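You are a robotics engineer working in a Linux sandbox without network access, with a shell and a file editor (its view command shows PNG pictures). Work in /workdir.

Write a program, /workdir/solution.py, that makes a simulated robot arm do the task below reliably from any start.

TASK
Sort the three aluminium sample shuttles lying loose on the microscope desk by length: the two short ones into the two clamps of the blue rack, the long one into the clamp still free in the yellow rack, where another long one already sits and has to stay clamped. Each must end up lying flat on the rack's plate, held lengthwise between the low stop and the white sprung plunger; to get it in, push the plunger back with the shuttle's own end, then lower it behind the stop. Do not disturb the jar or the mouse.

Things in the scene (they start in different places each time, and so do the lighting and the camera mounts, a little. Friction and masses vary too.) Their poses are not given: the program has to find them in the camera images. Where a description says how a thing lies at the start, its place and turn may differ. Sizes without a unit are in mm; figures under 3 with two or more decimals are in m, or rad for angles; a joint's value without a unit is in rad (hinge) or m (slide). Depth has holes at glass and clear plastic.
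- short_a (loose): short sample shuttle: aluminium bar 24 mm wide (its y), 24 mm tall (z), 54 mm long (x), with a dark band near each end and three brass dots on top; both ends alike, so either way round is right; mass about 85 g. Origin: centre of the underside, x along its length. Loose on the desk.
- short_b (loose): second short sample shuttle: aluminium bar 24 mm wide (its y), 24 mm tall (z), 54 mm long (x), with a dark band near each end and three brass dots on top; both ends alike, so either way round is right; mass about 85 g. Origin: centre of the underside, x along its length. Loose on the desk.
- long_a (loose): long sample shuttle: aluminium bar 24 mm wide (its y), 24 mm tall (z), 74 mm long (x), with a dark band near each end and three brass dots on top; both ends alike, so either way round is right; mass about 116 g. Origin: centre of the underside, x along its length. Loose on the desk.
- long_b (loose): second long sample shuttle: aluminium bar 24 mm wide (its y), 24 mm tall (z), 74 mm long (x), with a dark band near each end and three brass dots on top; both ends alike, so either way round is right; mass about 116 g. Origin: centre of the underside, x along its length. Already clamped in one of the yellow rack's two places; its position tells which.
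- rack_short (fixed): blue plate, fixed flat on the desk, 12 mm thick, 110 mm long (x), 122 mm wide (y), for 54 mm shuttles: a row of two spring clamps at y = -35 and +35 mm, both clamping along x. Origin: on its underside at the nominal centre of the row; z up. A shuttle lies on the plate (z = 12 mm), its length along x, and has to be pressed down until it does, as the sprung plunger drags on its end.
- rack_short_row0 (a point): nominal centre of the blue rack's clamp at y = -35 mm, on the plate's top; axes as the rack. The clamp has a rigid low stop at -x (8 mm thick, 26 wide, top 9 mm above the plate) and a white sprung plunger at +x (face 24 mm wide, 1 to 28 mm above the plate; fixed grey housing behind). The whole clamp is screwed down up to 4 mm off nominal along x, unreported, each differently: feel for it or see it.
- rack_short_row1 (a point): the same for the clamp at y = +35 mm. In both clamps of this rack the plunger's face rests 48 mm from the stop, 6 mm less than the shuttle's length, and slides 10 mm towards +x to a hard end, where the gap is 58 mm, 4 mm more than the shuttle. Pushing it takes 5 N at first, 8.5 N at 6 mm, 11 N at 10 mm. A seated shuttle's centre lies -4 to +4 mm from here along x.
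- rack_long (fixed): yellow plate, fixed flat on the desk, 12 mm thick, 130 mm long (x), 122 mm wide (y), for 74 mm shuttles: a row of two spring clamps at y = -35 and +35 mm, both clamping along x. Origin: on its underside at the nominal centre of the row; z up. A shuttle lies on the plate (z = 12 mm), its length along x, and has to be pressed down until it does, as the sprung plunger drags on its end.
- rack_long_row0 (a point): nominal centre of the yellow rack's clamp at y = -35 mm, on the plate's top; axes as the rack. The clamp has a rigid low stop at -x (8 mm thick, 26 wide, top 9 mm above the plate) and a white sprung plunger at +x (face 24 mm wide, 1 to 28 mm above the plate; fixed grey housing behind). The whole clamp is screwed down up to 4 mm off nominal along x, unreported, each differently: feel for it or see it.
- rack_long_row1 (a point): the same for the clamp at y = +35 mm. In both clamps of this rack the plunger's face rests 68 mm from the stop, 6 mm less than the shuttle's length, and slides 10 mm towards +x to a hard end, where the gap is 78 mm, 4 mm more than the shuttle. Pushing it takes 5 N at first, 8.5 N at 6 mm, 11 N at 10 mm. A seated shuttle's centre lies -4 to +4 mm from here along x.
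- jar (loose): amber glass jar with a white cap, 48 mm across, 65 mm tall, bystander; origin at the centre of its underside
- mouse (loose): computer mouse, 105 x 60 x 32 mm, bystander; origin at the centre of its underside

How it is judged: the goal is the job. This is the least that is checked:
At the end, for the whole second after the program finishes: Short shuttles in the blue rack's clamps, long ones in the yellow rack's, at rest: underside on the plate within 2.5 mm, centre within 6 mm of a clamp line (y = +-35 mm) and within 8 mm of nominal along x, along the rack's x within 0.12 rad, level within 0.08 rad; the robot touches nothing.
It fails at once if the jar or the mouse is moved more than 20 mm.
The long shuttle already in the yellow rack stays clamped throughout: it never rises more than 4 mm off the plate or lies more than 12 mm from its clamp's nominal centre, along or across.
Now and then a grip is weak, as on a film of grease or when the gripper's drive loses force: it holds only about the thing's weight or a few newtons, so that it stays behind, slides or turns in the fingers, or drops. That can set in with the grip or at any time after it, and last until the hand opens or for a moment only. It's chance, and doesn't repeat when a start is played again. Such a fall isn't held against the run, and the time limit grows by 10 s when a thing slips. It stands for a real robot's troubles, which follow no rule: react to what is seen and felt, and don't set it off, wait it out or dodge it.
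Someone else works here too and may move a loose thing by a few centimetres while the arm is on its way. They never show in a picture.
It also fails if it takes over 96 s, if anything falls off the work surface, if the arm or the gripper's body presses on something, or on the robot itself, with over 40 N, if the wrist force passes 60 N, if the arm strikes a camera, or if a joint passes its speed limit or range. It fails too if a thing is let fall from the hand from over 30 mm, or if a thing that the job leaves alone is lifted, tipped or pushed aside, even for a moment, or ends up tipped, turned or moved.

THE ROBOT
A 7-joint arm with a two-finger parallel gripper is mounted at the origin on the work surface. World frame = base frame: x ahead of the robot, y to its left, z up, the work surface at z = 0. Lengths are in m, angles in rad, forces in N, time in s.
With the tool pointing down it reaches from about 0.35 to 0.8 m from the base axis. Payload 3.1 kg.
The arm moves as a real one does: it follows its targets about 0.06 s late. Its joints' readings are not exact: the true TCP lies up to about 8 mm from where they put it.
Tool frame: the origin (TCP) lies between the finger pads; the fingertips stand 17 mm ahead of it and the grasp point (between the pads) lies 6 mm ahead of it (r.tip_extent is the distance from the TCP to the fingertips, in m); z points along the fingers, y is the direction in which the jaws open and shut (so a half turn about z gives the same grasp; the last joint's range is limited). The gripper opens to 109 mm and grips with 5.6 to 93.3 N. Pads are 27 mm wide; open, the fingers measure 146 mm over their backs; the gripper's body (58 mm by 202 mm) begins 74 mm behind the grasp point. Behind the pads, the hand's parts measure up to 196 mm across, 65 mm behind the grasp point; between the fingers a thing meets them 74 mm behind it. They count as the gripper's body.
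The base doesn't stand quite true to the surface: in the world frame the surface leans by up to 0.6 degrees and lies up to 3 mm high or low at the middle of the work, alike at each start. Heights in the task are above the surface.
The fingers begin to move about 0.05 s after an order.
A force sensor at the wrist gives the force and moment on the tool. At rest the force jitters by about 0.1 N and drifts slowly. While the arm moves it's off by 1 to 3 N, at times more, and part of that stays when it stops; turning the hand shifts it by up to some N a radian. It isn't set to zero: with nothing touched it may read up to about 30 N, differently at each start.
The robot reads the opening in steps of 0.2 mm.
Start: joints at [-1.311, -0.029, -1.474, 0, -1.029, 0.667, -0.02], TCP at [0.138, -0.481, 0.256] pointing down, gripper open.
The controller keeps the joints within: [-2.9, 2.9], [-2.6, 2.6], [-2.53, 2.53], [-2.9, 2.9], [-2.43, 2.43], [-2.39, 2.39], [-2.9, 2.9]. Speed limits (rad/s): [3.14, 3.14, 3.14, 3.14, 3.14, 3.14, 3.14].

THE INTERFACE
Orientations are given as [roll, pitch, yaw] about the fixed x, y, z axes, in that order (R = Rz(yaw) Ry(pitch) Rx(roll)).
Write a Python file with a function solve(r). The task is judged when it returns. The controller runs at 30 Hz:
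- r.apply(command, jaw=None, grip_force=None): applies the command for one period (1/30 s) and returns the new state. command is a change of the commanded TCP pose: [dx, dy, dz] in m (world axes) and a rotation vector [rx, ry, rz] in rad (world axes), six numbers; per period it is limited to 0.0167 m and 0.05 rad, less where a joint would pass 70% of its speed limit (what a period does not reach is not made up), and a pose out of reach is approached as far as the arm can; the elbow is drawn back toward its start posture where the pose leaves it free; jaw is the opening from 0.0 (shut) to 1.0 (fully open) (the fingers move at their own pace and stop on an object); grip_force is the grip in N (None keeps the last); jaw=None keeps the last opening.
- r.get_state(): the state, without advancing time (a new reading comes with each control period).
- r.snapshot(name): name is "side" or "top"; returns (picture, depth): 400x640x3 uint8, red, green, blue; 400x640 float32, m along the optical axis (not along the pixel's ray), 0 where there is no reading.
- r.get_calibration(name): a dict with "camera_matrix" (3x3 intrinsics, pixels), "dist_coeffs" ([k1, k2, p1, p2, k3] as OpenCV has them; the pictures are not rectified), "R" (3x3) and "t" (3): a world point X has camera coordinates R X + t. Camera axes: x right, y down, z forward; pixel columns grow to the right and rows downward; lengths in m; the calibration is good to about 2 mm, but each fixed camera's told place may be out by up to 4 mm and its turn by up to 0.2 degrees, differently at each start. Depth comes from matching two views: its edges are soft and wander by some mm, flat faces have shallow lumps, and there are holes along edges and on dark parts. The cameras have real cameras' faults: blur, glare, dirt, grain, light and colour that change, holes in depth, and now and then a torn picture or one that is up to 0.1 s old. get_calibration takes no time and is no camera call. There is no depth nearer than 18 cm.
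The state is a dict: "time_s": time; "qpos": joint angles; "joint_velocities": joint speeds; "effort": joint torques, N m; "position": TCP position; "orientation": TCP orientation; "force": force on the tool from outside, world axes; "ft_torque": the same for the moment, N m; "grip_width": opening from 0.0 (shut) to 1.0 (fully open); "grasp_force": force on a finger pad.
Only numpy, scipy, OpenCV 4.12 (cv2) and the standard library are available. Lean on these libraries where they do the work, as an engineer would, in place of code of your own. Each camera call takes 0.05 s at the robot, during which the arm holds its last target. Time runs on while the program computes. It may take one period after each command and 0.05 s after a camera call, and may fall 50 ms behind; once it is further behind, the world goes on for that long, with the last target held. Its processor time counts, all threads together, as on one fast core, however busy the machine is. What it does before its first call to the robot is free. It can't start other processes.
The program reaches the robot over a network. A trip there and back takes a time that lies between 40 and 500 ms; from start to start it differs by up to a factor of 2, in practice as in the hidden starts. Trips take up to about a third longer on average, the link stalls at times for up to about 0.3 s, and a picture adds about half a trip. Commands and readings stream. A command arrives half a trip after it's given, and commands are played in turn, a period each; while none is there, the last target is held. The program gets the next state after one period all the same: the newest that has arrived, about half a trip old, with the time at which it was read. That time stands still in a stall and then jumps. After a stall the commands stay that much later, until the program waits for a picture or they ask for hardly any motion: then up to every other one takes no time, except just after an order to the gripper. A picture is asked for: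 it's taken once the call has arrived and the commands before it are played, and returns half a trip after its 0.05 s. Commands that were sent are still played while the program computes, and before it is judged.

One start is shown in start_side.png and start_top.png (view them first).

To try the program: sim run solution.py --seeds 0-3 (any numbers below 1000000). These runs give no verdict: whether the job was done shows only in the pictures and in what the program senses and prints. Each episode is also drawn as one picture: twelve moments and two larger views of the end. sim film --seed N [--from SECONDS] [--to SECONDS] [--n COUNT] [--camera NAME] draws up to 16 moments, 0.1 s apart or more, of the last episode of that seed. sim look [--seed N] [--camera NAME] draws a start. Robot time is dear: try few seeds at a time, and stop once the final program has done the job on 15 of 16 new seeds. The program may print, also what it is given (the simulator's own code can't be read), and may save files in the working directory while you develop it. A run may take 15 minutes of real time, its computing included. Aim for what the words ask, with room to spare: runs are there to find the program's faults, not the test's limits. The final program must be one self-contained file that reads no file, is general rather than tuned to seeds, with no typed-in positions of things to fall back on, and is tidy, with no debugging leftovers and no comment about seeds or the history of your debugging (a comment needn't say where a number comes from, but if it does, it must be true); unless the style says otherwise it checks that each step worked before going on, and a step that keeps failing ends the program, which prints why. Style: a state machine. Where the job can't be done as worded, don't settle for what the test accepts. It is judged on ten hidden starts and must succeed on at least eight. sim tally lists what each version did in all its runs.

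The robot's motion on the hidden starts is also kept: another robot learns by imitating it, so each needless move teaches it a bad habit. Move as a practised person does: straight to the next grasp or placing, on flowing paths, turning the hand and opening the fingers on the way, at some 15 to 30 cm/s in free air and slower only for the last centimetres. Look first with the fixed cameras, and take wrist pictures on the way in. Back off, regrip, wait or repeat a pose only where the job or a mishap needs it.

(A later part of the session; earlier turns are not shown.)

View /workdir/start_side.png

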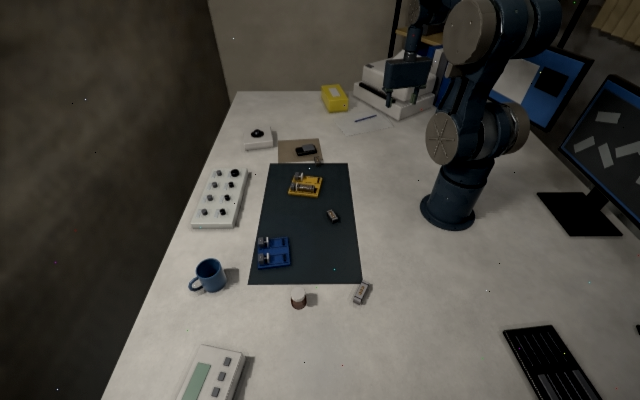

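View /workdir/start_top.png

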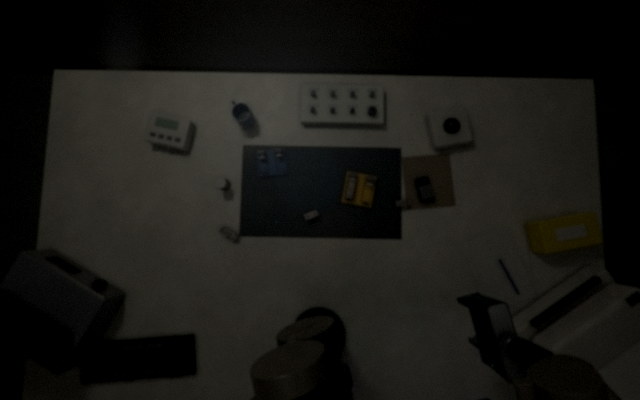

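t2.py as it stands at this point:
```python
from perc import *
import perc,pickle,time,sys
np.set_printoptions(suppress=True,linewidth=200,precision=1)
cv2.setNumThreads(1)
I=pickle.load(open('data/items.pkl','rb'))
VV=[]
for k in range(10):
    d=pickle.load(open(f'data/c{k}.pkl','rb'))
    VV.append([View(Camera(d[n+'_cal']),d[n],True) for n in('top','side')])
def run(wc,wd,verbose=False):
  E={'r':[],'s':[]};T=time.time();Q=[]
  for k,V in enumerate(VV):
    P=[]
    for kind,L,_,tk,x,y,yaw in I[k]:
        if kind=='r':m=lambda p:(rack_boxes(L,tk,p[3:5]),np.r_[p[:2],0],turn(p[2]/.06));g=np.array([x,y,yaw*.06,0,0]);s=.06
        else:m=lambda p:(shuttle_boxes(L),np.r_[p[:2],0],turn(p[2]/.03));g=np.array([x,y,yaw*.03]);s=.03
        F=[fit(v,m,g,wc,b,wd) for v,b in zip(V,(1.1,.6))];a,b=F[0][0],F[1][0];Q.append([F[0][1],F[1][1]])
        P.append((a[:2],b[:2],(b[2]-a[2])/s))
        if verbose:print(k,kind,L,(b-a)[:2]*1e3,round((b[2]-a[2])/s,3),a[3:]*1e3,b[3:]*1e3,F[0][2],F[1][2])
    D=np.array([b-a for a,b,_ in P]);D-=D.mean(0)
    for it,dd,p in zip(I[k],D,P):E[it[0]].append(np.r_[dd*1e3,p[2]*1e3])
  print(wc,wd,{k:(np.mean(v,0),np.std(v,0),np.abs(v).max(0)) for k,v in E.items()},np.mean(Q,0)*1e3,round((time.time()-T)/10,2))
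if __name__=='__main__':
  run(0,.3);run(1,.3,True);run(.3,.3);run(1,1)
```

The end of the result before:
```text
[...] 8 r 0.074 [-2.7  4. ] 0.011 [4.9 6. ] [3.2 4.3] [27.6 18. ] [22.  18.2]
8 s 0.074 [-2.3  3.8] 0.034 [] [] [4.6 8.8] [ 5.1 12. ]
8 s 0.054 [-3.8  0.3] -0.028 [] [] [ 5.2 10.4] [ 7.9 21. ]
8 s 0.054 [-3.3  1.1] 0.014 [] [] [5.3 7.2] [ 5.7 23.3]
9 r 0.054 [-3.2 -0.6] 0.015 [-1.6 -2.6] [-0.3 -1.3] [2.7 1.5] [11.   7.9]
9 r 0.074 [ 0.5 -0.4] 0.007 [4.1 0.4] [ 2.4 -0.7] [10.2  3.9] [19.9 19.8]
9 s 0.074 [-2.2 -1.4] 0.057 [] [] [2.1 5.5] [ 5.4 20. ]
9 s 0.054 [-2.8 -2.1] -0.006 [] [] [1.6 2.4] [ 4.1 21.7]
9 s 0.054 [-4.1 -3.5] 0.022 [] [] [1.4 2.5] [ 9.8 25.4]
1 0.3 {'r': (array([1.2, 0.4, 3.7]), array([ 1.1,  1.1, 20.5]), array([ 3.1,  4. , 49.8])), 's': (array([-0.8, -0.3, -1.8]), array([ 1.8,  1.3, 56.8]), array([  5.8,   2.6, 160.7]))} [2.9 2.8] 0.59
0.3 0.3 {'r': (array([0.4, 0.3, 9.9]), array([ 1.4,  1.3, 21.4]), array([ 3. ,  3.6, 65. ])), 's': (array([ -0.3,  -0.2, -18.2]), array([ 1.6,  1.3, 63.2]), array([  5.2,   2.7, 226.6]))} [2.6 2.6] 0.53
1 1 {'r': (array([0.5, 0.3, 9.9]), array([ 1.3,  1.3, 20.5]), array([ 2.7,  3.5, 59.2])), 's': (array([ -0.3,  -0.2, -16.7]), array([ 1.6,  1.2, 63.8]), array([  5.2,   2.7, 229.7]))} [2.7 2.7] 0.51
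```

```bash
cd /workdir; cat > t3.py <<'E'
from t2 import *
from multiprocessing import Pool
def cost(g):
  perc.G.update(g);c=[];S=[]
  for k in (3,4,5,7,8):
    for kind,L,_,tk,x,y,yaw in I[k][:2]:
        m=lambda p:(rack_boxes(L,tk,p[3:5]),np.r_[p[:2],0],turn(p[2]/.06));g=np.array([x,y,yaw*.06,0,0])
        for v,b in zip(VV[k],(1.1,.6)):
            p=fit(v,m,g,1,b,.3)[0];p,eh,ec=fit(v,m,p,1,b,.3);c.append([np.log(eh),*np.log(ec)]);S+=list(p[3:])
  return np.mean(c,0),np.mean(S),np.std(S)
B=dict(pc=.008, hx=.021, hl=.008, hw=.013, hh=.030, pt=.003)
jobs=[B]+[{**B,k:B[k]+s} for k in B for s in(-.0015,.0015)]
for j,r in zip(jobs,Pool(4).map(cost,jobs)):print({k:round(v,4) for k,v in j.items() if v!=B[k]},(r[0]*100).round(1),round(r[1]*1e3,1),round(r[2]*1e3,1))
E
OMP_NUM_THREADS=1 python3 t3.py
```

```bash
cd /workdir; cat > exp2.py <<'E'
import numpy as np
from scipy.spatial.transform import Rotation as Ro
np.set_printoptions(suppress=True,linewidth=200,precision=2)
def solve(r):
    s=r.get_state()
    p=np.array([.138,-.481,.256]);R=Ro.from_euler('xyz',[np.pi,0,s['orientation'][2]])
    def go(p1,yaw,jaw):
        nonlocal p,R
        R1=Ro.from_euler('xyz',[np.pi,0,yaw]);rv=(R1*R.inv()).as_rotvec();dp=np.array(p1)-p
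        n=int(30*max(np.linalg.norm(dp)/.15,np.linalg.norm(rv)/.7,.5))
        u=np.linspace(0,1,n+1);w=np.diff(u**3*(10-15*u+6*u*u))
        for a in w:
            p=p+dp*a
            s=r.apply(np.r_[dp*a,rv*a],jaw=jaw)
        R=R1
        for i in range(12):
            s=r.apply(np.zeros(6))
            if i%2:print('  settle',(s['position']-p)*1e3,s['force'])
        return s
    for xy in([.65,-.25],[.42,-.12]):
        go([*xy,.08],np.pi,0)
        s=go([*xy,.03],np.pi,0);f0=s['force'].copy()
        while s['force'][2]-f0[2]<10 and p[2]>0:
            p[2]-=.0002;s=r.apply([0,0,-.0002,0,0,0])
            if s['force'][2]-f0[2]>.8:print(round(s['time_s'],2),round(p[2]*1e3,2),s['position']*1e3,s['force']-f0)
        for i in range(30):
            s=r.apply(np.zeros(6))
            if i%3==0:print('hold',s['position']*1e3,s['force']-f0)
        go([*xy,.08],np.pi,0)
    for j in (1,.5,.2):
        for i in range(24):s=r.apply(np.zeros(6),jaw=j,grip_force=60);print(round(s['grip_width']*109,1),end=' ')
        print()
E
sim run exp2.py --seeds 0-0
```

```text
{} [-581.7  274.   242.8] -0.6 2.7
{'pc': 0.0065} [-581.7  274.   242.8] -2.1 2.7
{'pc': 0.0095} [-581.6  274.   243.3] 0.9 2.7
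{'hx': 0.0195} [-584.1  271.3  241.4] 0.0 2.7
{'hx': 0.0225} [-577.1  278.   245.2] -1.2 2.7
{'hl': 0.0065} [-578.4  279.4  243.4] -0.3 2.7
{'hl': 0.0095} [-581.1  269.4  243.5] -0.9 2.7
{'hw': 0.0115} [-580.1  277.1  243.6] -0.5 2.7
{'hw': 0.0145} [-581.2  271.5  243.3] -0.8 2.6
{'hh': 0.0285} [-582.1  274.1  242.7] -0.5 2.7
{'hh': 0.0315} [-580.1  273.9  243.4] -0.7 2.7
{'pt': 0.0015} [-573.2  280.5  245.8] -0.2 2.8
{'pt': 0.0045} [-584.3  267.3  244.8] -1.0 2.7
```

```text
seed 0: ran (19.46 s)
  peaks (forces smoothed over 0.04 s; joint_speed as a share of its limit): {'wrist_N': 20.4, 'joint_speed': 0.31}
  printed:
      settle [-0.14  0.16 -0.34] [ 1.44  4.4  -7.88]
      settle [ 0.01  0.2  -0.27] [ 1.26  4.5  -7.89]
      settle [ 0.03  0.15 -0.2 ] [ 1.39  4.44 -7.71]
      settle [ 0.    0.14 -0.24] [ 1.49  4.22 -7.69]
      settle [ 0.05  0.16 -0.21] [ 1.38  4.5  -7.73]
      settle [ 0.13  0.11 -0.22] [ 1.55  4.33 -7.74]
      settle [-6.45  3.14 -7.48] [  0.53   4.78 -11.5 ]
      settle [-4.96  2.35 -6.56] [ 0.62  3.8  -8.96]
      settle [ 0.08  0.47 -2.25] [ 2.86  4.21 -6.93]
      settle [ 1.14 -0.02 -0.19] [ 1.67  4.39 -7.32]
      settle [ 1.35 -0.12  0.24] [ 1.66  4.19 -7.75]
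      settle [ 0.96  0.11 -0.08] [ 1.47  3.9  -8.03]
    6.57 21.6 [ 650.   -249.54   21.98] [-0.34  0.37  3.41]
    6.6 21.4 [ 649.98 -249.51   21.99] [-0.61  0.6   1.37]
    6.63 21.2 [ 650.04 -249.56   21.92] [-0.87  0.77  3.71]
    6.66 21.0 [ 650.09 -249.56   21.96] [-1.06  0.93  5.79]
    6.69 20.8 [ 650.05 -249.54   21.9 ] [-1.17  0.98  4.82]
    6.73 20.6 [ 650.08 -249.56   21.9 ] [-1.77  1.2   6.84]
    6.77 20.4 [ 650.13 -249.59   21.95] [-2.18  1.3   8.95]
    6.8 20.2 [ 650.07 -249.54   21.88] [-2.47  1.58  9.77]
    6.83 20.0 [ 650.08 -249.57   21.89] [-2.89  1.73 10.52]
    hold [ 650.1  -249.57   21.87] [-3.05  1.78 11.88]
    hold [ 650.1  -249.59   21.85] [-3.88  2.07 14.65]
    hold [ 650.1  -249.57   21.86] [-3.78  2.15 14.88]
    hold [ 650.1  -249.56   21.84] [-3.84  2.23 14.98]
    hold [ 650.1  -249.57   21.86] [-4.1   2.23 15.08]
    hold [ 650.13 -249.54   21.87] [-4.15  2.39 15.09]
    hold [ 650.08 -249.57   21.83] [-4.08  2.28 15.32]
    hold [ 650.09 -249.58   21.87] [-4.18  2.29 15.31]
    hold [ 650.1  -249.56   21.85] [-4.29  2.43 15.24]
    hold [ 650.11 -249.56   21.85] [-4.34  2.39 15.47]
      settle [ 7.95 -2.55  8.19] [ 2.92  3.68 -2.58]
      settle [ 6.22 -1.81  8.06] [ 2.35  3.7  -5.2 ]
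      settle [1.68 0.07 2.47] [ 1.04  5.06 -8.81]
      settle [-2.08  1.62 -2.33] [ 0.5   4.74 -9.61]
      settle [-2.24  1.69 -3.27] [ 1.36  4.11 -8.75]
      settle [-1.53  1.3  -2.32] [ 1.97  4.28 -7.19]
      settle [ 2.45 -0.58  2.08] [ 1.15  4.44 -7.54]
      settle [ 1.12 -0.08  0.92] [ 1.71  4.4  -8.03]
      settle [ 1.14 -0.12  0.75] [ 1.91  4.22 -7.18]
      settle [ 0.97 -0.11  0.36] [ 1.84  4.1  -7.54]
      settle [ 0.37  0.12 -0.22] [ 1.26  4.4  -8.  ]
      settle [ 0.48  0.05 -0.21] [ 1.6   4.31 -7.54]
      settle [-4.92  1.94 -0.61] [  1.02   4.29 -11.12]
      settle [-5.6   2.18 -4.86] [  0.54   4.85 -10.75]
      settle [-3.02  1.32 -3.62] [ 1.14  4.41 -7.9 ]
      settle [-0.17  0.54 -1.46] [ 2.19  3.91 -6.83]
      settle [ 0.57  0.36 -0.42] [ 1.58  4.19 -7.54]
      settle [ 0.73  0.33 -0.14] [ 1.7   4.31 -7.63]
    13.63 18.8 [ 420.12 -119.5    19.2 ] [-0.33 -0.    2.1 ]
    13.65 18.6 [ 420.07 -119.47   19.16] [-0.66  0.24  4.59]
    13.7 18.4 [ 420.12 -119.51   19.15] [-1.19  0.23  7.09]
    13.73 18.2 [ 420.15 -119.51   19.16] [-1.53  0.88  5.55]
    13.77 18.0 [ 420.14 -119.5    19.12] [-2.14  0.87 10.98]
    hold [ 420.12 -119.48   19.12] [-2.51  0.96  9.52]
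    hold [ 420.13 -119.49   19.08] [-3.79  1.57 17.02]
    hold [ 420.14 -119.49   19.08] [-3.95  1.78 17.83]
    hold [ 420.14 -119.5    19.08] [-4.18  1.76 17.7 ]
    hold [ 420.16 -119.52   19.07] [-4.33  1.78 17.92]
    hold [ 420.14 -119.48   19.06] [-4.44  2.   18.19]
    hold [ 420.12 -119.48   19.05] [-4.67  1.95 18.72]
    hold [ 420.16 -119.47   19.07] [-4.82  2.12 19.28]
    hold [ 420.15 -119.49   19.06] [-4.86  2.2  19.52]
    hold [ 420.14 -119.51   19.07] [-4.79  1.96 19.84]
      settle [ 4.   -0.74 -0.01] [ 1.5   4.39 -4.97]
      settle [ 3.94 -0.68  2.79] [ 2.63  3.81 -5.37]
      settle [0.85 0.31 0.25] [ 1.44  4.93 -7.92]
      settle [-1.41  1.03 -1.61] [ 0.97  4.41 -8.31]
      settle [-1.33  0.98 -1.82] [ 1.65  4.   -7.81]
      settle [-1.19  0.96 -1.71] [ 1.93  4.31 -7.72]
    0.4 0.4 0.4 0.4 1.1 5.9 11.5 17.4 23.9 28.7 37.1 42.1 50.5 57.2 63.9 67.2 77.3 84.0 89.0 97.4 102.0 106.0 106.0 106.0 
    108.7 108.9 108.9 108.9 107.5 103.5 100.8 93.6 87.2 80.7 72.3 65.6 60.1 57.8 56.1 55.1 54.9 54.7 54.5 54.5 54.5 54.5 54.5 54.5 
    54.5 54.5 54.5 54.5 53.0 49.0 43.6 37.5 31.0 26.4 24.1 23.0 22.4 22.2 22.0 21.8 21.8 21.8 21.8 21.8 21.8 21.8 21.8 21.8 
seed 0 drawn, picture: /workdir/pics/film_14_0.png
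1 run
```

```bash
cd /workdir; cat > solution.py <<'E'
"""Sort three sample shuttles into the spring clamps of two racks.

Places are kept in the desk frame: the side camera's view of the world, levelled so that the desk is
z = 0. The hand is measured by that same camera before each grasp and each insertion, which cancels
the errors of the camera's mount and of the arm's joint readings. Along a clamp, the plunger's hard
end, the plate and the stop are found by force.
"""
from collections import deque, namedtuple
from dataclasses import dataclass, field
from itertools import permutations

import cv2
import numpy as np
from scipy import fft
from scipy.optimize import approx_fprime, least_squares
from scipy.spatial.transform import Rotation

# Things (m)
BAR = 0.024
SHORT, LONG = 0.054, 0.074
PLATE = 0.012
ROWS = (-0.035, 0.035)
PLUNGER_REST = 0.006          # the free plunger stands this far inside a seated shuttle's place
PLUNGER_SPARE = 0.004         # and its hard end is this far beyond that place

# Robot (m, s, N)
PERIOD = 1 / 30
START_TCP = (0.138, -0.481, 0.256)
JAW_SPAN = 0.109
TIP = 0.017
FINGER_THICKNESS = 0.0185
PAD_WIDTH = 0.027
BODY_HALF = (0.029, 0.101)
BODY_BOTTOM, BODY_TOP = 0.059, 0.179          # behind the TCP
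WRIST_RADIUS = 0.030
STIFFNESS = 8000.0            # N/m at the TCP, roughly

# Motion (m, s, rad, N)
FAST, MEDIUM, SLOW = 0.27, 0.16, 0.06
TURN_RATE = 1.2
GRIP_FORCE = 70.0
TIP_GAP = 0.006               # fingertips above the underside of a held shuttle
PUSH_HEIGHT = 0.016           # shuttle's underside above the plate while it pushes the plunger
RELEASE_OPENING = 0.042
MAX_TRIES = 5
TIME_LIMIT = 92.0

UP = np.array([0.0, 0.0, 1.0])
CELL = 0.004
MAP_X = 0.22 + CELL * np.arange(160)
MAP_Y = -0.54 + CELL * np.arange(270)
MAP_XY = np.stack(np.meshgrid(MAP_X, MAP_Y, indexing="ij"), -1)


class Failure(Exception):
    """A step that cannot be completed."""


def turn(yaw, pitch=0.0):
    c, s, cp, sp = np.cos(yaw), np.sin(yaw), np.cos(pitch), np.sin(pitch)
    return np.array([[c * cp, -s, c * sp], [s * cp, c, s * sp], [-sp, 0, cp]])


def half_turn_nearest(yaw, target):
    """The angle yaw + k pi that lies nearest to target."""
    return target + (yaw - target + np.pi / 2) % np.pi - np.pi / 2


def at_height(point, z):
    return np.array([point[0], point[1], z])


# ---------------------------------------------------------------- models of the things

Box = namedtuple("Box", "centre half axes paint")


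@dataclass(eq=False)
class Shuttle:
    length: float
    pos: np.ndarray           # centre of the underside
    yaw: float
    pitch: float = 0.0
    tries: int = 0

    def boxes(self):
        axes = turn(self.yaw, self.pitch)
        return [Box(self.pos + axes[:, 2] * BAR / 2, (self.length / 2, BAR / 2, BAR / 2), axes, "metal")]

    def covers(self, xy, margin):
        local = (xy - self.pos[:2]) @ turn(self.yaw)[:2, :2]
        return (abs(local) < np.array([self.length, BAR]) / 2 + margin).all(-1)


@dataclass(eq=False)
class Rack:
    length: float             # of the shuttles it takes
    pos: np.ndarray
    yaw: float
    shifts: tuple = (0.0, 0.0)                # of each clamp along the rack's x
    taken: dict = field(default_factory=dict)     # row -> the shuttle in it

    @property
    def along(self):
        return turn(self.yaw)[:, 0]

    def seat(self, row):
        return self.pos + turn(self.yaw) @ [self.shifts[row], ROWS[row], PLATE]

    def boxes(self):
        axes, end = turn(self.yaw), self.length / 2
        boxes = [Box(self.pos + axes @ [0.008, 0, PLATE / 2], (end + 0.028, 0.061, PLATE / 2), axes, "plate")]
        for row in (0, 1):
            face = end - (0 if row in self.taken else PLUNGER_REST)
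            parts = [("stop", -end - 0.004, 0.0045, (0.004, 0.013, 0.0045)),
                     ("plunger", face + 0.004, 0.0145, (0.004, 0.012, 0.0135)),
                     ("housing", end + 0.020, 0.0145, (0.009, 0.014, 0.0145))]
            if row in self.taken:
                parts.append(("clamped", 0, BAR / 2, (end, BAR / 2, BAR / 2)))
            boxes += [Box(self.seat(row) + axes @ [x, 0, z], half, axes, paint) for paint, x, z, half in parts]
        return boxes

    def covers(self, xy, margin):
        plate = self.boxes()[0]
        local = (xy - plate.centre[:2]) @ plate.axes[:2, :2]
        return (abs(local) < np.array(plate.half[:2]) + margin).all(-1)


def hand_boxes(pos, yaw):
    axes = turn(yaw)
    return [Box(pos + UP * 0.02, (PAD_WIDTH / 2, 0.048, 0.02 + TIP), axes, "hand"),
            Box(pos + UP * (BODY_TOP + BODY_BOTTOM) / 2, (*BODY_HALF, (BODY_TOP - BODY_BOTTOM) / 2), axes, "hand"),
            Box(pos + UP * (BODY_TOP + 0.07), (WRIST_RADIUS, WRIST_RADIUS, 0.07), axes, "hand")]


def corners(boxes):
    signs = np.array(np.meshgrid(*[(-1, 1)] * 3)).reshape(3, -1).T
    return np.vstack([b.centre + (signs * b.half) @ b.axes.T for b in boxes])


# ---------------------------------------------------------------- vision

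class Camera:
    """A fixed camera. Its pose is in the world frame until level() moves it to the desk frame."""

    def __init__(self, robot, name, blur):
        self.robot, self.name, self.blur = robot, name, blur
        calibration = robot.get_calibration(name)
        self.K, self.R = calibration["camera_matrix"], calibration["R"]
        self.eye = -calibration["t"] @ self.R
        self.pixels = np.dstack(np.mgrid[:400, :640][::-1]).astype(np.float32)
        flat = np.dstack([(self.pixels - self.K[:2, 2]) / np.diag(self.K)[:2], np.ones((400, 640))])
        self.rays = (flat @ self.R).astype(np.float32)
        self.desk_axes, self.desk_origin = np.eye(3), np.zeros(3)

    def shoot(self, count):
        return [self.robot.snapshot(self.name) for _ in range(count)]

    def project(self, points):
        local = (points - self.eye) @ self.R.T
        return local[..., :2] / local[..., 2:] * np.diag(self.K)[:2] + self.K[:2, 2]

    def window(self, boxes, margin):
        uv = self.project(corners(boxes))
        u0, v0 = np.maximum(uv.min(0).astype(int) - margin, 0)
        u1, v1 = uv.max(0).astype(int) + margin + 2
        return np.s_[v0:v1, u0:u1]

    def level(self, frames):
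        p = np.vstack([(self.eye + self.rays[::3, ::3] * d[::3, ::3, None])[d[::3, ::3] > 0] for _, d in frames])
        p = p[(abs(p - [0.53, 0, 0]) < [0.25, 0.5, 0.03]).all(1)]
        design = np.c_[p[:, :2], np.ones(len(p))]
        plane = np.array([0, 0, np.median(p[:, 2])])
        for band in (0.012, 0.008, 0.006, 0.006):
            near = abs(design @ plane - p[:, 2]) < band
            plane = np.linalg.lstsq(design[near], p[near, 2], rcond=None)[0]
        self.desk_axes = Rotation.from_rotvec([plane[1], -plane[0], 0]).as_matrix()
        self.desk_origin = UP * plane[2]
        self.R = self.R @ self.desk_axes
        self.eye = (self.eye - self.desk_origin) @ self.desk_axes
        self.rays = self.rays @ self.desk_axes.astype(np.float32)

    def render(self, window, boxes):
        """Height image of the boxes, and each pixel's share of background and of each paint's top and sides."""
        pixels = self.pixels[window]
        centre, half, axes = (np.array([b[i] for b in boxes]) for i in range(3))
        eye = np.einsum("bi,bij->bj", self.eye - centre, axes)
        quads = np.empty((len(boxes), 3, 4, 3))          # the three faces turned to the camera
        for a in range(3):
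            quads[:, a, :, a] = np.where(eye[:, a, None] > 0, 1, -1)
            quads[:, a, :, (a + 1) % 3] = (-1, 1, 1, -1)
            quads[:, a, :, (a + 2) % 3] = (-1, -1, 1, 1)
        quads = centre[:, None, None] + np.einsum("bij,bfcj->bfci", axes, quads * half[:, None, None])
        uv = self.project(quads)
        edge = np.roll(uv, -1, 2) - uv
        inward = edge[..., ::-1] * [-1, 1] / (np.linalg.norm(edge, axis=-1, keepdims=True) + 1e-9)
        inward *= np.sign(((uv.mean(2, keepdims=True) - uv) * inward).sum(-1, keepdims=True))
        inside = inward.reshape(-1, 2).astype(np.float32) @ pixels.reshape(-1, 2).T
        inside += (0.5 - (inward * uv).sum(-1)).reshape(-1, 1).astype(np.float32)
        inside = inside.clip(0, 1).reshape(len(boxes), 3, 4, -1)
        between = (inside[:, :, :2] + inside[:, :, 2:] - 1).clip(0, 1)
        faces = between[:, :, 0] * between[:, :, 1] * (abs(eye) > half)[..., None]
        paints = np.array([b.paint for b in boxes])
        clear = np.ones(faces.shape[-1], np.float32)
        for i in np.argsort(np.linalg.norm(eye, axis=1) + (paints == "plate")):
            cover = faces[i].sum(0).clip(0, 1)
            faces[i] *= clear
            clear *= 1 - cover
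        height = quads[..., 2].mean(2).astype(np.float32).ravel() @ faces.reshape(-1, len(clear))
        layers = [clear]
        for paint in np.unique(paints):
            share = faces[paints == paint].sum(0)
            layers += [share[2], share[0] + share[1]]
        return height.reshape(pixels.shape[:2]), np.stack(layers, -1).reshape(*pixels.shape[:2], -1)


class Templates:
    """Height maps of one thing at several turns, for a weighted least-squares search by FFT."""

    def __init__(self, boxes, yaws):
        self.yaws, self.spectra = yaws, []
        middle = np.array(MAP_XY.shape[:2]) // 2
        for yaw in yaws:
            xy = (MAP_XY - MAP_XY[tuple(middle)]) @ turn(yaw)[:2, :2]
            shape = np.zeros(xy.shape[:2], np.float32)
            for box in boxes:
                shape[(abs(xy - box.centre[:2]) < box.half[:2]).all(-1)] = box.centre[2] + box.half[2]
            shape = cv2.GaussianBlur(shape, (0, 0), 0.9)
            mask = cv2.dilate((shape > 0.005).astype(np.float32), np.ones((5, 5)))
            kernels = np.array([mask, -2 * shape * mask, shape ** 2 * mask]) / (shape ** 2 * mask).sum()
            self.spectra.append(fft.rfft2(np.roll(kernels, -middle, (1, 2))).conj())

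    def search(self, height, weight, allowed):
        """Best (mismatch, position, yaw); mismatch is 0 for a perfect match and 1 for bare desk."""
        unseen = 0.5
        data = fft.rfft2(np.array([weight * height ** 2, weight * height, (1 - unseen) * weight], np.float32))
        cost = np.array([fft.irfft2((data * s).sum(0), height.shape) for s in self.spectra]) + unseen
        cost[:, ~allowed] = np.inf
        k, i, j = np.unravel_index(cost.argmin(), cost.shape)
        return cost[k, i, j], at_height(MAP_XY[i, j], 0), self.yaws[k]


class View:
    """The mean of some pictures from one camera, with depth turned into height above the desk."""

    def __init__(self, camera, frames):
        self.camera, self.pictures = camera, [picture for picture, _ in frames]
        depths = np.array([depth for _, depth in frames])
        self.depth = depths.sum(0) / np.maximum((depths > 0).sum(0, dtype=np.float32), 1)
        self.height = np.float32(camera.eye[2]) + camera.rays[..., 2] * self.depth
        tall = cv2.dilate(((self.height > 0.06) & (self.depth > 0)).astype(np.uint8), np.ones((5, 5)))
        self.valid = (self.depth > 0) & (tall == 0)

    def points(self, mask):
        return self.camera.eye + self.camera.rays[mask] * self.depth[mask, None]

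    def plan(self, z, known=()):
        """Height and weight maps seen from above, true to place at height z, less the known boxes."""
        height, weight = self.height.copy(), self.valid.astype(np.float32)
        for boxes in known:
            window = self.camera.window(boxes, 4)
            model = cv2.GaussianBlur(self.camera.render(window, boxes)[0], (0, 0), 1.3)
            height[window] -= model
            weight[window] *= np.where((model > PLATE + 0.005) & (boxes[0].paint == "plate"), 0.2, 1)
        uv = self.camera.project(np.dstack([MAP_XY, np.full(MAP_XY.shape[:2], z)])).astype(np.float32)
        total = cv2.remap(height.clip(-0.01, 0.06) * weight, uv, None, cv2.INTER_LINEAR)
        weight = cv2.remap(weight, uv, None, cv2.INTER_LINEAR)
        return total / np.maximum(weight, 1e-3), weight

    def fit(self, build, guess, around=()):
        """Refine the parameters (in m) of the thing build(parameters) on depth and colour.

        The paints' colours are solved for at each step, so the light need not be known.
        Returns the parameters and the remaining height error.
        """
        camera, guess = self.camera, np.array(guess, float)
        window = camera.window(build(guess).boxes(), 6)
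        body = (camera.render(window, build(guess).boxes())[1][..., 0] < 0.5).astype(np.uint8)
        by_depth = (cv2.dilate(body, np.ones((9, 9))) > 0) & self.valid[window]
        if (by_depth & (body > 0)).sum() < 0.3 * body.sum():
            return guess, np.inf
        rim = cv2.dilate(body, np.ones((5, 5)))
        by_colour = (rim > 0) & (self.valid[window] | (self.depth[window] == 0))
        picture = np.mean([p[window] for p in self.pictures], 0)
        behind = cv2.inpaint(picture.round().astype(np.uint8), rim, 2, cv2.INPAINT_TELEA)
        yellow_and_grey = np.array([[1, 1, -2], [1 / 3, 1 / 3, 1 / 3]]).T
        picture, behind = picture[by_colour] @ yellow_and_grey, behind[by_colour] @ yellow_and_grey

        def errors(p):
            height, layers = camera.render(window, build(p).boxes() + list(around))
            shares = cv2.GaussianBlur(layers, (0, 0), camera.blur)[by_colour].astype(float)
            rest = picture - shares[:, :1] * behind
            colours = np.linalg.solve(shares.T @ shares + 1e-3 * np.eye(shares.shape[1]), shares.T @ rest)
            return (cv2.GaussianBlur(height, (0, 0), 1.3) - self.height[window])[by_depth], rest - shares @ colours

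        def residuals(p):
            height, colour = errors(p)
            return np.r_[height / 0.007, (colour / spread).ravel(), (p - guess) / 0.01]

        best = guess
        for _ in range(2):
            spread = errors(best)[1].std(0) + 1
            best = least_squares(residuals, best, lambda p: approx_fprime(p, residuals, 2e-4),
                                 x_scale=0.001, loss="soft_l1", max_nfev=5, ftol=1e-3).x
        return best, np.sqrt(np.mean(errors(best)[0] ** 2))

    def fit_rack(self, rack):
        lever = 0.06

        def build(p):
            return Rack(rack.length, at_height(p, 0), p[2] / lever, tuple(p[3:]), rack.taken)

        p, error = self.fit(build, [*rack.pos[:2], rack.yaw * lever, *rack.shifts])
        return build(p), error

    def fit_shuttle(self, shuttle, around=(), on_desk=True):
        lever = 0.03

        def build(p):
            z, pitch = (0, 0) if on_desk else (p[3], p[4] / lever)
            return Shuttle(shuttle.length, at_height(p, z), p[2] / lever, pitch)

        guess = [*shuttle.pos[:2], shuttle.yaw * lever, shuttle.pos[2], shuttle.pitch * lever]
        p, error = self.fit(build, guess[:3] if on_desk else guess, around)
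        return build(p), error

    def hand_offset(self, pos, axes):
        """How far the hand's body and wrist are seen from where the TCP pose puts them; None if not seen."""
        window = self.camera.window(hand_boxes(pos, np.arctan2(axes[1, 0], axes[0, 0])), 8)
        depth, box = self.depth[window], np.ones((3, 3))
        step = cv2.dilate(depth, box) - cv2.erode(np.where(depth > 0, depth, np.float32(9)), box)
        mask = np.zeros(self.depth.shape, bool)
        mask[window] = (depth > 0) & (step < 0.03)
        q = (self.points(mask) - pos) @ axes
        back, radius = -q[:, 2], np.hypot(q[:, 0], q[:, 1])
        body = (abs(q[:, :2]) < np.add(BODY_HALF, 0.018)).all(1) & (back > 0.085) & (back < 0.19)
        body &= (radius > 0.042) | (back < 0.16)
        wrist = (radius < WRIST_RADIUS + 0.016) & (back > 0.212) & (back < 0.288)
        if body.sum() + wrist.sum() < 150:
            return None

        def distances(offset):
            rounding = 0.005
            b, w = q[body] - offset @ axes, q[wrist] - offset @ axes
            out = np.c_[abs(b[:, :2]) - BODY_HALF, -b[:, 2] - BODY_TOP] + rounding
            to_body = np.linalg.norm(np.maximum(out, 0), axis=1) + np.minimum(out.max(1), 0) - rounding
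            return np.r_[to_body, np.hypot(w[:, 0], w[:, 1]) - WRIST_RADIUS]

        result = least_squares(distances, np.zeros(3), loss="soft_l1", f_scale=0.002, x_scale=0.001, ftol=1e-4)
        return result.x if np.median(abs(result.fun)) < 0.004 else None


def register(source, target, weights):
    """The small shift, turn and scale that carry points of the top view onto the side view's."""
    middle = np.average(source, 0, weights)

    def terms(points):
        x, y = (points - middle).T
        one, zero = np.ones_like(x), np.zeros_like(x)
        return np.stack([np.c_[one, zero, x, -y], np.c_[zero, one, y, x]], 1)

    design = (terms(source) * np.sqrt(weights)[:, None, None]).reshape(-1, 4)
    moves = ((target - source) * np.sqrt(weights)[:, None]).ravel()
    solution = np.linalg.solve(design.T @ design + np.diag([0, 0, 0.1, 0.1]), design.T @ moves)
    return lambda points: points + terms(points) @ solution


# ---------------------------------------------------------------- the arm

class Arm:
    """Moves the downward-pointing hand. A pose is [x, y, z, yaw] in the desk frame."""

    # Running means about as long as the arm's own swing round the corners and leave it at rest.
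    SMOOTHING = np.convolve(np.ones(16) / 16, np.ones(6) / 6)

    def __init__(self, robot, camera):
        self.robot, self.camera = robot, camera
        self.state = robot.get_state()
        self.offset = np.zeros(3)             # where the camera sees the TCP, less where the joints put it
        self.sent_pos = np.array(START_TCP)
        self.sent_rot = Rotation.from_euler("xyz", [np.pi, 0, self.state["orientation"][2]])
        self.pose = np.r_[self.to_desk(self.sent_pos), self.state["orientation"][2] % (2 * np.pi)]
        self.recent = deque([self.state], maxlen=4)
        self.jaw = None
        self.zero = self.state["force"]

    def to_desk(self, position):
        return (position - self.camera.desk_origin) @ self.camera.desk_axes + self.offset

    @property
    def pos(self):
        return self.to_desk(self.state["position"])

    @property
    def axes(self):
        return self.camera.desk_axes.T @ Rotation.from_euler("xyz", self.state["orientation"]).as_matrix()

    @property
    def force(self):
        return np.mean([s["force"] for s in list(self.recent)[-2:]], 0) - self.zero

    @property
    def opening(self):
        return self.state["grip_width"] * JAW_SPAN

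    @property
    def holding(self):
        return self.opening > BAR / 2

    def correct(self, offset):
        """Add a measured offset without moving the arm."""
        self.offset = self.offset + offset
        self.pose = self.pose + np.r_[offset, 0]

    def step(self, pose=None):
        if pose is not None:
            self.pose = np.array(pose)
        desk = self.camera.desk_axes
        move = desk @ (self.pose[:3] - self.offset) + self.camera.desk_origin - self.sent_pos
        wanted = Rotation.from_matrix(desk @ turn(self.pose[3]) @ np.diag([1, -1, -1]))
        spin = (wanted * self.sent_rot.inv()).as_rotvec()
        move *= min(1, 0.016 / (np.linalg.norm(move) + 1e-12))
        spin *= min(1, 0.049 / (np.linalg.norm(spin) + 1e-12))
        self.sent_pos, self.sent_rot = self.sent_pos + move, Rotation.from_rotvec(spin) * self.sent_rot
        jaw = None if self.jaw is None else self.jaw / JAW_SPAN
        self.read(self.robot.apply(np.r_[move, spin], jaw=jaw, grip_force=GRIP_FORCE))

    def read(self, state):
        self.state = state
        if state["time_s"] > self.recent[-1]["time_s"]:
            self.recent.append(state)

    def glide(self, *legs, abort=None):
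        """Flow through legs of (position, yaw, speed). Returns False if abort() cut the move short."""
        track = [self.pose]
        for position, yaw, speed in legs:
            start, end = track[-1], np.r_[position, yaw]
            seconds = max(np.linalg.norm((end - start)[:3]) / speed, abs(yaw - start[3]) / TURN_RATE)
            track += list(np.linspace(start, end, max(1, round(seconds / PERIOD)) + 1)[1:])
        size = len(self.SMOOTHING)
        ahead, past = deque(track[1:] + track[-1:] * (size - 1)), deque([self.pose] * size, maxlen=size)
        completed = True
        while ahead:
            past.append(ahead.popleft())
            self.step(self.SMOOTHING @ np.array(past))
            if completed and abort and abort():
                completed, ahead = False, deque([past[-1]] * (size - 1))
        return completed

    def settle(self, within=0.002, speed=0.010):
        """Let the arm catch up with its commands."""
        for _ in range(45):
            first, last = self.recent[0], self.recent[-1]
            moved = np.linalg.norm(last["position"] - first["position"])
            if (np.linalg.norm(self.pos - self.pose[:3]) < within
                    and moved <= speed * (last["time_s"] - first["time_s"])):
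                return True
            self.step()
        return False

    def tare(self):
        self.zero = np.mean([s["force"] for s in self.recent], 0)

    def feel(self, direction, force, limit, speed, lead, steer=None, abort=None):
        """Advance until resisted by force (True), or until limit metres are travelled or abort() (False).

        The command never runs more than lead ahead of the last reading, which bounds the force
        however late the readings are. steer is a point whose line along direction is to be kept.
        """
        start, velocity = self.pos, 0.0
        for _ in range(int(8 / PERIOD)):
            if -self.force @ direction > force:
                return True
            if (self.pos - start) @ direction > limit or (abort and abort()):
                return False
            room = lead() - (self.pose[:3] - self.pos) @ direction
            velocity = np.clip(room / 0.08, 0, min(speed, velocity + 0.25 * PERIOD))
            move = direction * velocity * PERIOD
            if steer is not None:
                aside = steer - self.pose[:3]
                move += 0.25 * (aside - direction * (aside @ direction))
            self.step(self.pose + np.r_[move, 0])
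        return False

    def grip(self):
        """Close the jaws; True if they stop on a shuttle's width."""
        self.jaw = 0.0
        for _ in range(45):
            self.step()
            widths = [s["grip_width"] * JAW_SPAN for s in list(self.recent)[-3:]]
            if np.ptp(widths) < 0.0005 and (self.state["grasp_force"] > 2 or not self.holding):
                break
        return abs(self.opening - BAR) < 0.003

    def let_go(self, opening=RELEASE_OPENING):
        self.jaw = opening
        for _ in range(30):
            self.step()
            if self.opening > min(opening - 0.002, BAR + 0.004):
                return


# ---------------------------------------------------------------- the job

class Job:
    """The state machine. Each state is a method that returns the next state, or None at the end."""

    def __init__(self, robot):
        turns = np.arange(36) * np.pi / 18
        origin = np.zeros(3)
        self.rack_templates = {
            (length, rows): Templates(Rack(length, origin, 0, taken=dict.fromkeys(rows)).boxes(), turns)
            for length, rows in ((LONG, (0,)), (LONG, (1,)), (SHORT, ()))}
        self.shuttle_templates = {
            length: Templates(Shuttle(length, origin, 0).boxes(), turns[:18]) for length in (SHORT, LONG)}
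        reach = np.linalg.norm(MAP_XY, axis=-1)
        self.workspace = (reach > 0.30) & (reach < 0.80) & (abs(MAP_XY - [0.54, 0]) < [0.28, 0.50]).all(-1)
        self.robot = robot
        self.top, self.side = Camera(robot, "top", 1.1), Camera(robot, "side", 0.6)
        self.arm = None
        self.racks, self.loose = {}, []
        self.clutter = np.zeros((0, 3))       # points on everything raised, other than shuttles
        self.shuttle = self.rack = self.row = None        # the shuttle in work and its clamp
        self.hold = TIP + TIP_GAP             # TCP above the held shuttle's underside
        self.opening = 0.056
        self.surveys = 0

    def run(self):
        state = self.survey
        while state:
            if self.robot.get_state()["time_s"] > TIME_LIMIT:
                raise Failure("out of time")
            state = state()

    def note(self, text):
        print(f"{self.robot.get_state()['time_s']:5.1f} s  {text}")

    # ---- helpers

    def look(self, count):
        """A side view from the resting arm, which also updates the hand's offset."""
        arm, frames, offsets = self.arm, [], []
        arm.settle()
        while len(frames) < count + 2:
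            frames += self.side.shoot(1)
            arm.read(self.robot.get_state())
            offset = View(self.side, frames[-1:]).hand_offset(arm.pos, arm.axes)
            offsets += [] if offset is None else [offset]
            if offsets and len(frames) >= count and np.ptp(offsets[-2:], axis=0).max() < 0.003:
                break
        if offsets:
            arm.correct(np.median(offsets, 0))
        return frames

    def hand_yaw_at(self, rack):
        return half_turn_nearest(rack.yaw, np.pi + np.arctan2(rack.pos[1], rack.pos[0]))

    def grasp_yaw(self, shuttle):
        """Of the ways to grasp, the one with least turning before and after, within the last joint's range."""
        neutral = np.pi + np.arctan2(shuttle.pos[1], shuttle.pos[0])
        ways = half_turn_nearest(shuttle.yaw, neutral) + np.pi * np.array([-1, 0, 1])
        ways = ways[abs(ways - neutral) < 2.5]
        return min(ways, key=lambda yaw: abs(yaw - self.arm.pose[3]) + 1.1 * abs(yaw - self.hand_yaw_at(self.rack)))

    def obstacles(self):
        others = [s.boxes()[0] for s in self.loose if s is not self.shuttle]
        others += [b for rack in self.racks.values() for b in rack.boxes() if b.paint == "clamped"]
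        tops = [b.centre + b.axes @ np.multiply(b.half, (x, y, 1))
                for b in others for x in np.linspace(-1, 1, 9) for y in (-1, 0, 1)]
        return np.vstack([self.clutter, *tops])

    def clear_height(self, start, end):
        """The height at which a shuttle or the fingertips pass safely from start to end."""
        points, way = self.obstacles(), (end - start)[:2]
        share = ((points[:, :2] - start[:2]) @ way / (way @ way + 1e-9)).clip(0, 1)
        near = np.linalg.norm(points[:, :2] - start[:2] - share[:, None] * way, axis=1) < 0.065
        return points[near, 2].max(initial=BAR) + 0.020

    def in_sight(self, pos, yaw, boxes):
        """Whether the side camera sees the boxes past the hand."""
        cover = self.side.render(self.side.window(boxes, 4), hand_boxes(pos, yaw))[1]
        return cover[..., 0].min() > 0.5

    def viewpoint(self, shuttle, yaw):
        """The last point on the way to a shuttle from which the hand doesn't hide it."""
        back = at_height(self.arm.pose[:3] - shuttle.pos, 0)
        distance = np.linalg.norm(back) + 1e-9
        lowest = self.clear_height(self.arm.pose[:3], shuttle.pos) + TIP + 0.015
        options = [(d, z) for d in np.arange(0, min(distance, 0.13), 0.025) for z in lowest + np.arange(0, 0.17, 0.02)]
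        for d, z in sorted(options, key=lambda option: option[0] + 1.2 * option[1]):
            pos = at_height(shuttle.pos + back * d / distance, z)
            if self.in_sight(pos, yaw, shuttle.boxes()):
                break
        return pos

    def rise_towards(self, pos):
        """A leg straight up, far enough to set off for pos."""
        here = self.arm.pose
        return at_height(here, max(here[2], self.clear_height(here[:3], pos) + self.hold)), here[3], MEDIUM

    def find(self, view, shuttle, near, radius):
        """Search a view for a shuttle within radius of near, on the desk or on a rack, and update its pose."""
        known = [thing.boxes() for thing in [*self.racks.values(), *self.loose] if thing is not shuttle]
        allowed = self.workspace & (np.linalg.norm(MAP_XY - near[:2], axis=-1) < radius)
        mismatch, pos, yaw = self.shuttle_templates[shuttle.length].search(*view.plan(0.022, known), allowed)
        if mismatch > 0.36:
            return False
        found = Shuttle(shuttle.length, pos, yaw)
        around = [b for rack in self.racks.values() if rack.covers(pos[:2], 0.05) for b in rack.boxes()]
        on_rack = any(rack.covers(corners(found.boxes())[:, :2], -0.003).any() for rack in self.racks.values())
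        if on_rack:
            sight = view.camera.eye - pos
            found.pos = pos + sight * PLATE / sight[2]
        for _ in range(2):
            found, error = view.fit_shuttle(found, around, on_desk=not on_rack)
        if error > 0.007:
            return False
        shuttle.pos, shuttle.yaw, shuttle.pitch = found.pos, found.yaw, found.pitch
        return True

    def retry(self, why, state):
        self.shuttle.tries += 1
        self.note(why)
        if self.shuttle.tries >= MAX_TRIES:
            raise Failure(f"{why}, after {MAX_TRIES} tries at this shuttle")
        return state

    # ---- states

    def survey(self):
        """Find both racks and the three shuttles with both cameras."""
        self.surveys += 1
        views = []
        for camera in (self.top, self.side):
            frames = camera.shoot(3)
            if self.surveys == 1:
                camera.level(frames)
            views.append(View(camera, frames))
        top, side = views

        things, allowed, worst = [], self.workspace.copy(), 0
        plan = top.plan(0.015)
        for length in (LONG, SHORT):
            matches = [(*t.search(*plan, allowed), rows) for (size, rows), t in self.rack_templates.items()
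                       if size == length]
            mismatch, pos, yaw, rows = min(matches, key=lambda m: m[0])
            things.append(Rack(length, pos, yaw, taken=dict.fromkeys(rows)))
            allowed &= ~things[-1].covers(MAP_XY, 0.008)
            worst = max(worst, mismatch)
        plan, missing = top.plan(0.022), [SHORT, SHORT, LONG]
        while missing:
            matches = [(*self.shuttle_templates[size].search(*plan, allowed), size) for size in set(missing)]
            mismatch, pos, yaw, length = min(matches, key=lambda m: m[0])
            missing.remove(length)
            things.append(Shuttle(length, pos, yaw))
            allowed &= ~things[-1].covers(MAP_XY, 0.010)
            worst = max(worst, mismatch)
        if worst > 0.28:
            if self.surveys >= MAX_TRIES:
                raise Failure("cannot find both racks and all three shuttles")
            return self.survey

        def refine(view, thing):
            return (view.fit_rack if isinstance(thing, Rack) else view.fit_shuttle)(thing)[0]

        above = [refine(top, thing) for thing in things]
        aside = [refine(side, thing) for thing in above]
        to_side = register(*(np.array([t.pos[:2] for t in seen]) for seen in (above, aside)),
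                           np.array([1, 1, 0.4, 0.4, 0.4]))
        points = top.points((top.depth > 0) & (cv2.erode(top.height, np.ones((2, 2))) > 0.007))
        keep = (points[:, 2] < 0.12) & (abs(points[:, :2] - [0.54, 0]) < [0.32, 0.54]).all(1)
        for thing, a, b in zip(things, above, aside):
            thing.pos = at_height(0.6 * to_side(a.pos[None, :2])[0] + 0.4 * b.pos[:2], 0)
            thing.yaw = 0.7 * a.yaw + 0.3 * b.yaw
            if isinstance(thing, Rack):
                thing.shifts = tuple(np.mean([a.shifts, b.shifts], 0))
                self.racks[thing.length] = thing
            else:
                keep &= ~a.covers(points[:, :2], 0.012)
                self.loose.append(thing)
        self.clutter = np.c_[to_side(points[keep, :2]), points[keep, 2]]
        self.arm = Arm(self.robot, self.side)
        return self.choose

    def choose(self):
        """Take the shuttle and clamp that begin the shortest tour."""
        if not self.loose:
            return self.inspect
        free = [(rack, row) for rack in self.racks.values() for row in (0, 1) if row not in rack.taken]

        def tour_length(tour):
            stops = [self.arm.pose[:3]] + [p for shuttle, (rack, row) in tour for p in (shuttle.pos, rack.seat(row))]
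            return np.linalg.norm(np.diff(stops, axis=0), axis=1).sum()

        tours = [list(zip(shuttles, clamps)) for shuttles in permutations(self.loose) for clamps in permutations(free)]
        tours = [t for t in tours if all(shuttle.length == rack.length for shuttle, (rack, _) in t)]
        self.shuttle, (self.rack, self.row) = min(tours, key=tour_length)[0]
        return self.approach

    def approach(self):
        """Fly towards the shuttle and, just short of it, check that it is still there."""
        arm, shuttle = self.arm, self.shuttle
        yaw = self.grasp_yaw(shuttle)
        stop = self.viewpoint(shuttle, yaw)
        rise = self.rise_towards(stop)
        height = rise[0][2]

        def open_when_clear():
            if arm.pos[2] > height - 0.015:
                arm.jaw = 0.056

        arm.glide(rise, (stop, yaw, FAST), abort=open_when_clear)
        frames = self.look(1)
        seen = Shuttle(shuttle.length, shuttle.pos, shuttle.yaw, shuttle.pitch)
        self.loose[self.loose.index(shuttle)] = seen
        found = self.find(View(self.side, frames), seen, shuttle.pos, 0.08)
        self.loose[self.loose.index(seen)] = shuttle
        twist = half_turn_nearest(seen.yaw, shuttle.yaw) - shuttle.yaw
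        if found and np.linalg.norm(seen.pos - shuttle.pos) < 0.006 and abs(twist) < 0.25:
            return self.grasp
        if self.find(View(self.side, frames + self.side.shoot(2)), shuttle, shuttle.pos, 0.08):
            self.note("the shuttle's place was corrected")
            return self.grasp
        return self.retry("the shuttle is not where it was", self.search)

    def grasp(self):
        """Come down on the shuttle with the fingers clear of its neighbours, and close."""
        arm, shuttle = self.arm, self.shuttle
        yaw = half_turn_nearest(shuttle.yaw, arm.pose[3])
        local = (self.obstacles() - shuttle.pos) @ turn(yaw)
        local = local[abs(local[:, 0]) < PAD_WIDTH / 2 + 0.004]
        for opening in (0.056, 0.048, 0.040):
            under = (abs(local[:, 1]) < opening / 2 + FINGER_THICKNESS + 0.004) & (abs(local[:, 1]) > BAR / 2 + 0.004)
            gap = max(TIP_GAP, local[under, 2].max(initial=0) + 0.003)
            if gap == TIP_GAP:
                break
        self.hold = TIP + min(gap, 0.015)
        arm.jaw = opening
        arm.tare()
        above, down = shuttle.pos + UP * (TIP + BAR + 0.020), shuttle.pos + UP * self.hold
        arm.glide((above, yaw, MEDIUM), (down, yaw, SLOW), abort=lambda: arm.force[2] > 12)
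        arm.settle(0.003, 0.03)
        if arm.force[2] > 8 or not arm.grip():
            arm.let_go(opening)
            return self.retry("the grasp missed", self.search)
        flat_on_desk = shuttle.pos[2] == 0
        return self.carry if flat_on_desk else self.set_down

    def carry(self):
        """Bring the shuttle to its clamp, a little short of the plunger."""
        arm, rack = self.arm, self.rack
        yaw = self.hand_yaw_at(rack)
        ready = rack.seat(self.row) - rack.along * (PLUNGER_REST + 0.012) + UP * (PUSH_HEIGHT + 0.004 + self.hold)
        rise = self.rise_towards(ready)
        over = at_height(ready - rack.along * 0.012, rise[0][2])
        arm.glide(rise, (over, yaw, FAST), (ready, yaw, 0.08), abort=lambda: not arm.holding)
        if arm.holding:
            self.look(2)
        if not arm.holding:
            return self.retry("the shuttle slipped out", self.search)
        return self.push

    def push(self):
        """Press the plunger back to its hard end with the shuttle's end."""
        arm, rack = self.arm, self.rack
        arm.tare()
        end = rack.seat(self.row) + rack.along * PLUNGER_SPARE + UP * (PUSH_HEIGHT + self.hold)
        reached = arm.feel(rack.along, 14.0, (end - arm.pos) @ rack.along + 0.008, 0.03,
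                           lambda: 0.0055 if (end - arm.pos) @ rack.along > 0.009 else 0.0035,
                           steer=end, abort=lambda: not arm.holding or abs(arm.force[2]) > 15)
        if not arm.holding:
            return self.retry("the shuttle slipped out", self.search)
        if not reached or (end - arm.pos) @ rack.along > 0.009:
            return self.retry("the plunger did not go back as it should", self.set_down)
        return self.lower

    def lower(self):
        """Press the shuttle down on the plate and ease it back until the stop takes the spring's load."""
        arm, rack = self.arm, self.rack
        line = arm.pos - rack.along * (PLUNGER_SPARE / 2 - 10.0 / STIFFNESS)
        line += turn(rack.yaw)[:, 1] * ((rack.seat(self.row) - line) @ turn(rack.yaw)[:, 1])
        pressed = arm.feel(-UP, 15.0, arm.pos[2] - self.hold - PLATE + 0.004, 0.025, lambda: 0.0035, steer=line,
                           abort=lambda: not arm.holding)
        if not arm.holding:
            return self.retry("the shuttle slipped out", self.search)
        rest = arm.pos + UP * 0.0
        caught = arm.feel(-rack.along, 2.0, 0.005, 0.02, lambda: 0.002, steer=rest)
        if pressed and caught:
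            return self.release
        return self.retry("the shuttle did not go down behind the stop", self.set_down)

    def release(self):
        self.arm.let_go()
        self.loose.remove(self.shuttle)
        self.rack.taken[self.row] = self.shuttle
        self.note(f"a {self.shuttle.length * 1000:.0f} mm shuttle is clamped")
        return self.choose

    def set_down(self):
        raise Failure("todo")

    def search(self):
        raise Failure("todo")

    def inspect(self):
        arm = self.arm
        stop = at_height(arm.pose[:3] - self.rack.along * 0.15, 0.13)
        arm.glide(self.rise_towards(stop), (stop, arm.pose[3], FAST))
        return None


def solve(r):
    try:
        Job(r).run()
    except Failure as failure:
        print(f"stopped: {failure}")
E
cat > harness.py <<'E'

# ======== development harness
import pickle as _pk, os as _os, time as _tm
class _Rec:
    def __init__(s,r): s.r=r; s.log=[]; s.shots=[]; s.job=None; s.name=''; s.hook=None
    def apply(s,c,jaw=None,grip_force=None):
        if s.hook: jaw,grip_force=s.hook(s,jaw,grip_force)
        st=s.r.apply(c,jaw=jaw,grip_force=grip_force); a=s.job.arm
        s.log.append((s.name,st,a.pose.copy(),a.offset.copy(),a.zero.copy(),a.to_desk(st['position']))); return st
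    def snapshot(s,n):
        f=s.r.snapshot(n); s.shots.append((s.name,n,s.r.get_state(),f)); return f
    def __getattr__(s,k): return getattr(s.r,k)
def solve(r):
    R=_Rec(r); J=Job(R); R.job=J; R.hook=globals().get('HOOK'); ev=[]
    st=J.survey; line=''
    try:
        while st:
            R.name=st.__name__; t=r.get_state()['time_s']
            if t>TIME_LIMIT: raise Failure('time')
            line+=f' {R.name}@{t:.1f}'
            st=st()
            if J.arm and J.rack:
                d=(J.arm.pos-J.rack.seat(J.row)-UP*J.hold)@turn(J.rack.yaw)
                ev.append((R.name,r.get_state()['time_s'],d,J.arm.offset.copy(),J.arm.force,J.rack.length,J.row,J.shuttle.pos.copy()))
                if R.name in('push','lower'): line+=str((d*1e3).round(1))
                if R.name in('release',): line+='\n'
    except Failure as e: print('STOPPED',e)
    print(line); print('END',r.get_state()['time_s'])
    if J.arm and st is None:
        R.name='park'; J.arm.glide((at_height(J.arm.pose,.2),J.arm.pose[3],FAST),(np.array([.2,-.45,.25]),2.,FAST))
        for n in('top','side'):
            for i in range(4): R.snapshot(n)
    k=0
    while _os.path.exists(f'data/r{k}.pkl'):k+=1
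    print('saved',k)
    _pk.dump(dict(log=R.log,shots=R.shots,ev=ev,cal={n:r.get_calibration(n) for n in('top','side')},racks=[(q.length,q.pos,q.yaw,q.shifts) for q in J.racks.values()]),open(f'data/r{k}.pkl','wb'))
E
cat > go.sh <<'E'
cat solution.py harness.py $2 > dev.py; sim run dev.py --seeds $1
E
bash go.sh 0-0
```

```text
seed 0: ran (19.43 s, 1.02 s of it while the program computed)
  peaks (forces smoothed over 0.04 s; joint_speed as a share of its limit): {'wrist_N': 6.82, 'joint_speed': 0.23}
  printed:
     18.0 s  the plunger did not go back as it should
    STOPPED todo
     survey@0.1 choose@1.8 approach@1.8 grasp@4.6 carry@6.7 push@10.0[-1.4 -0.1 14.4] set_down@18.0
    END 17.9917
    saved 0
seed 0 drawn, picture: /workdir/pics/film_15_0.png
1 run
```

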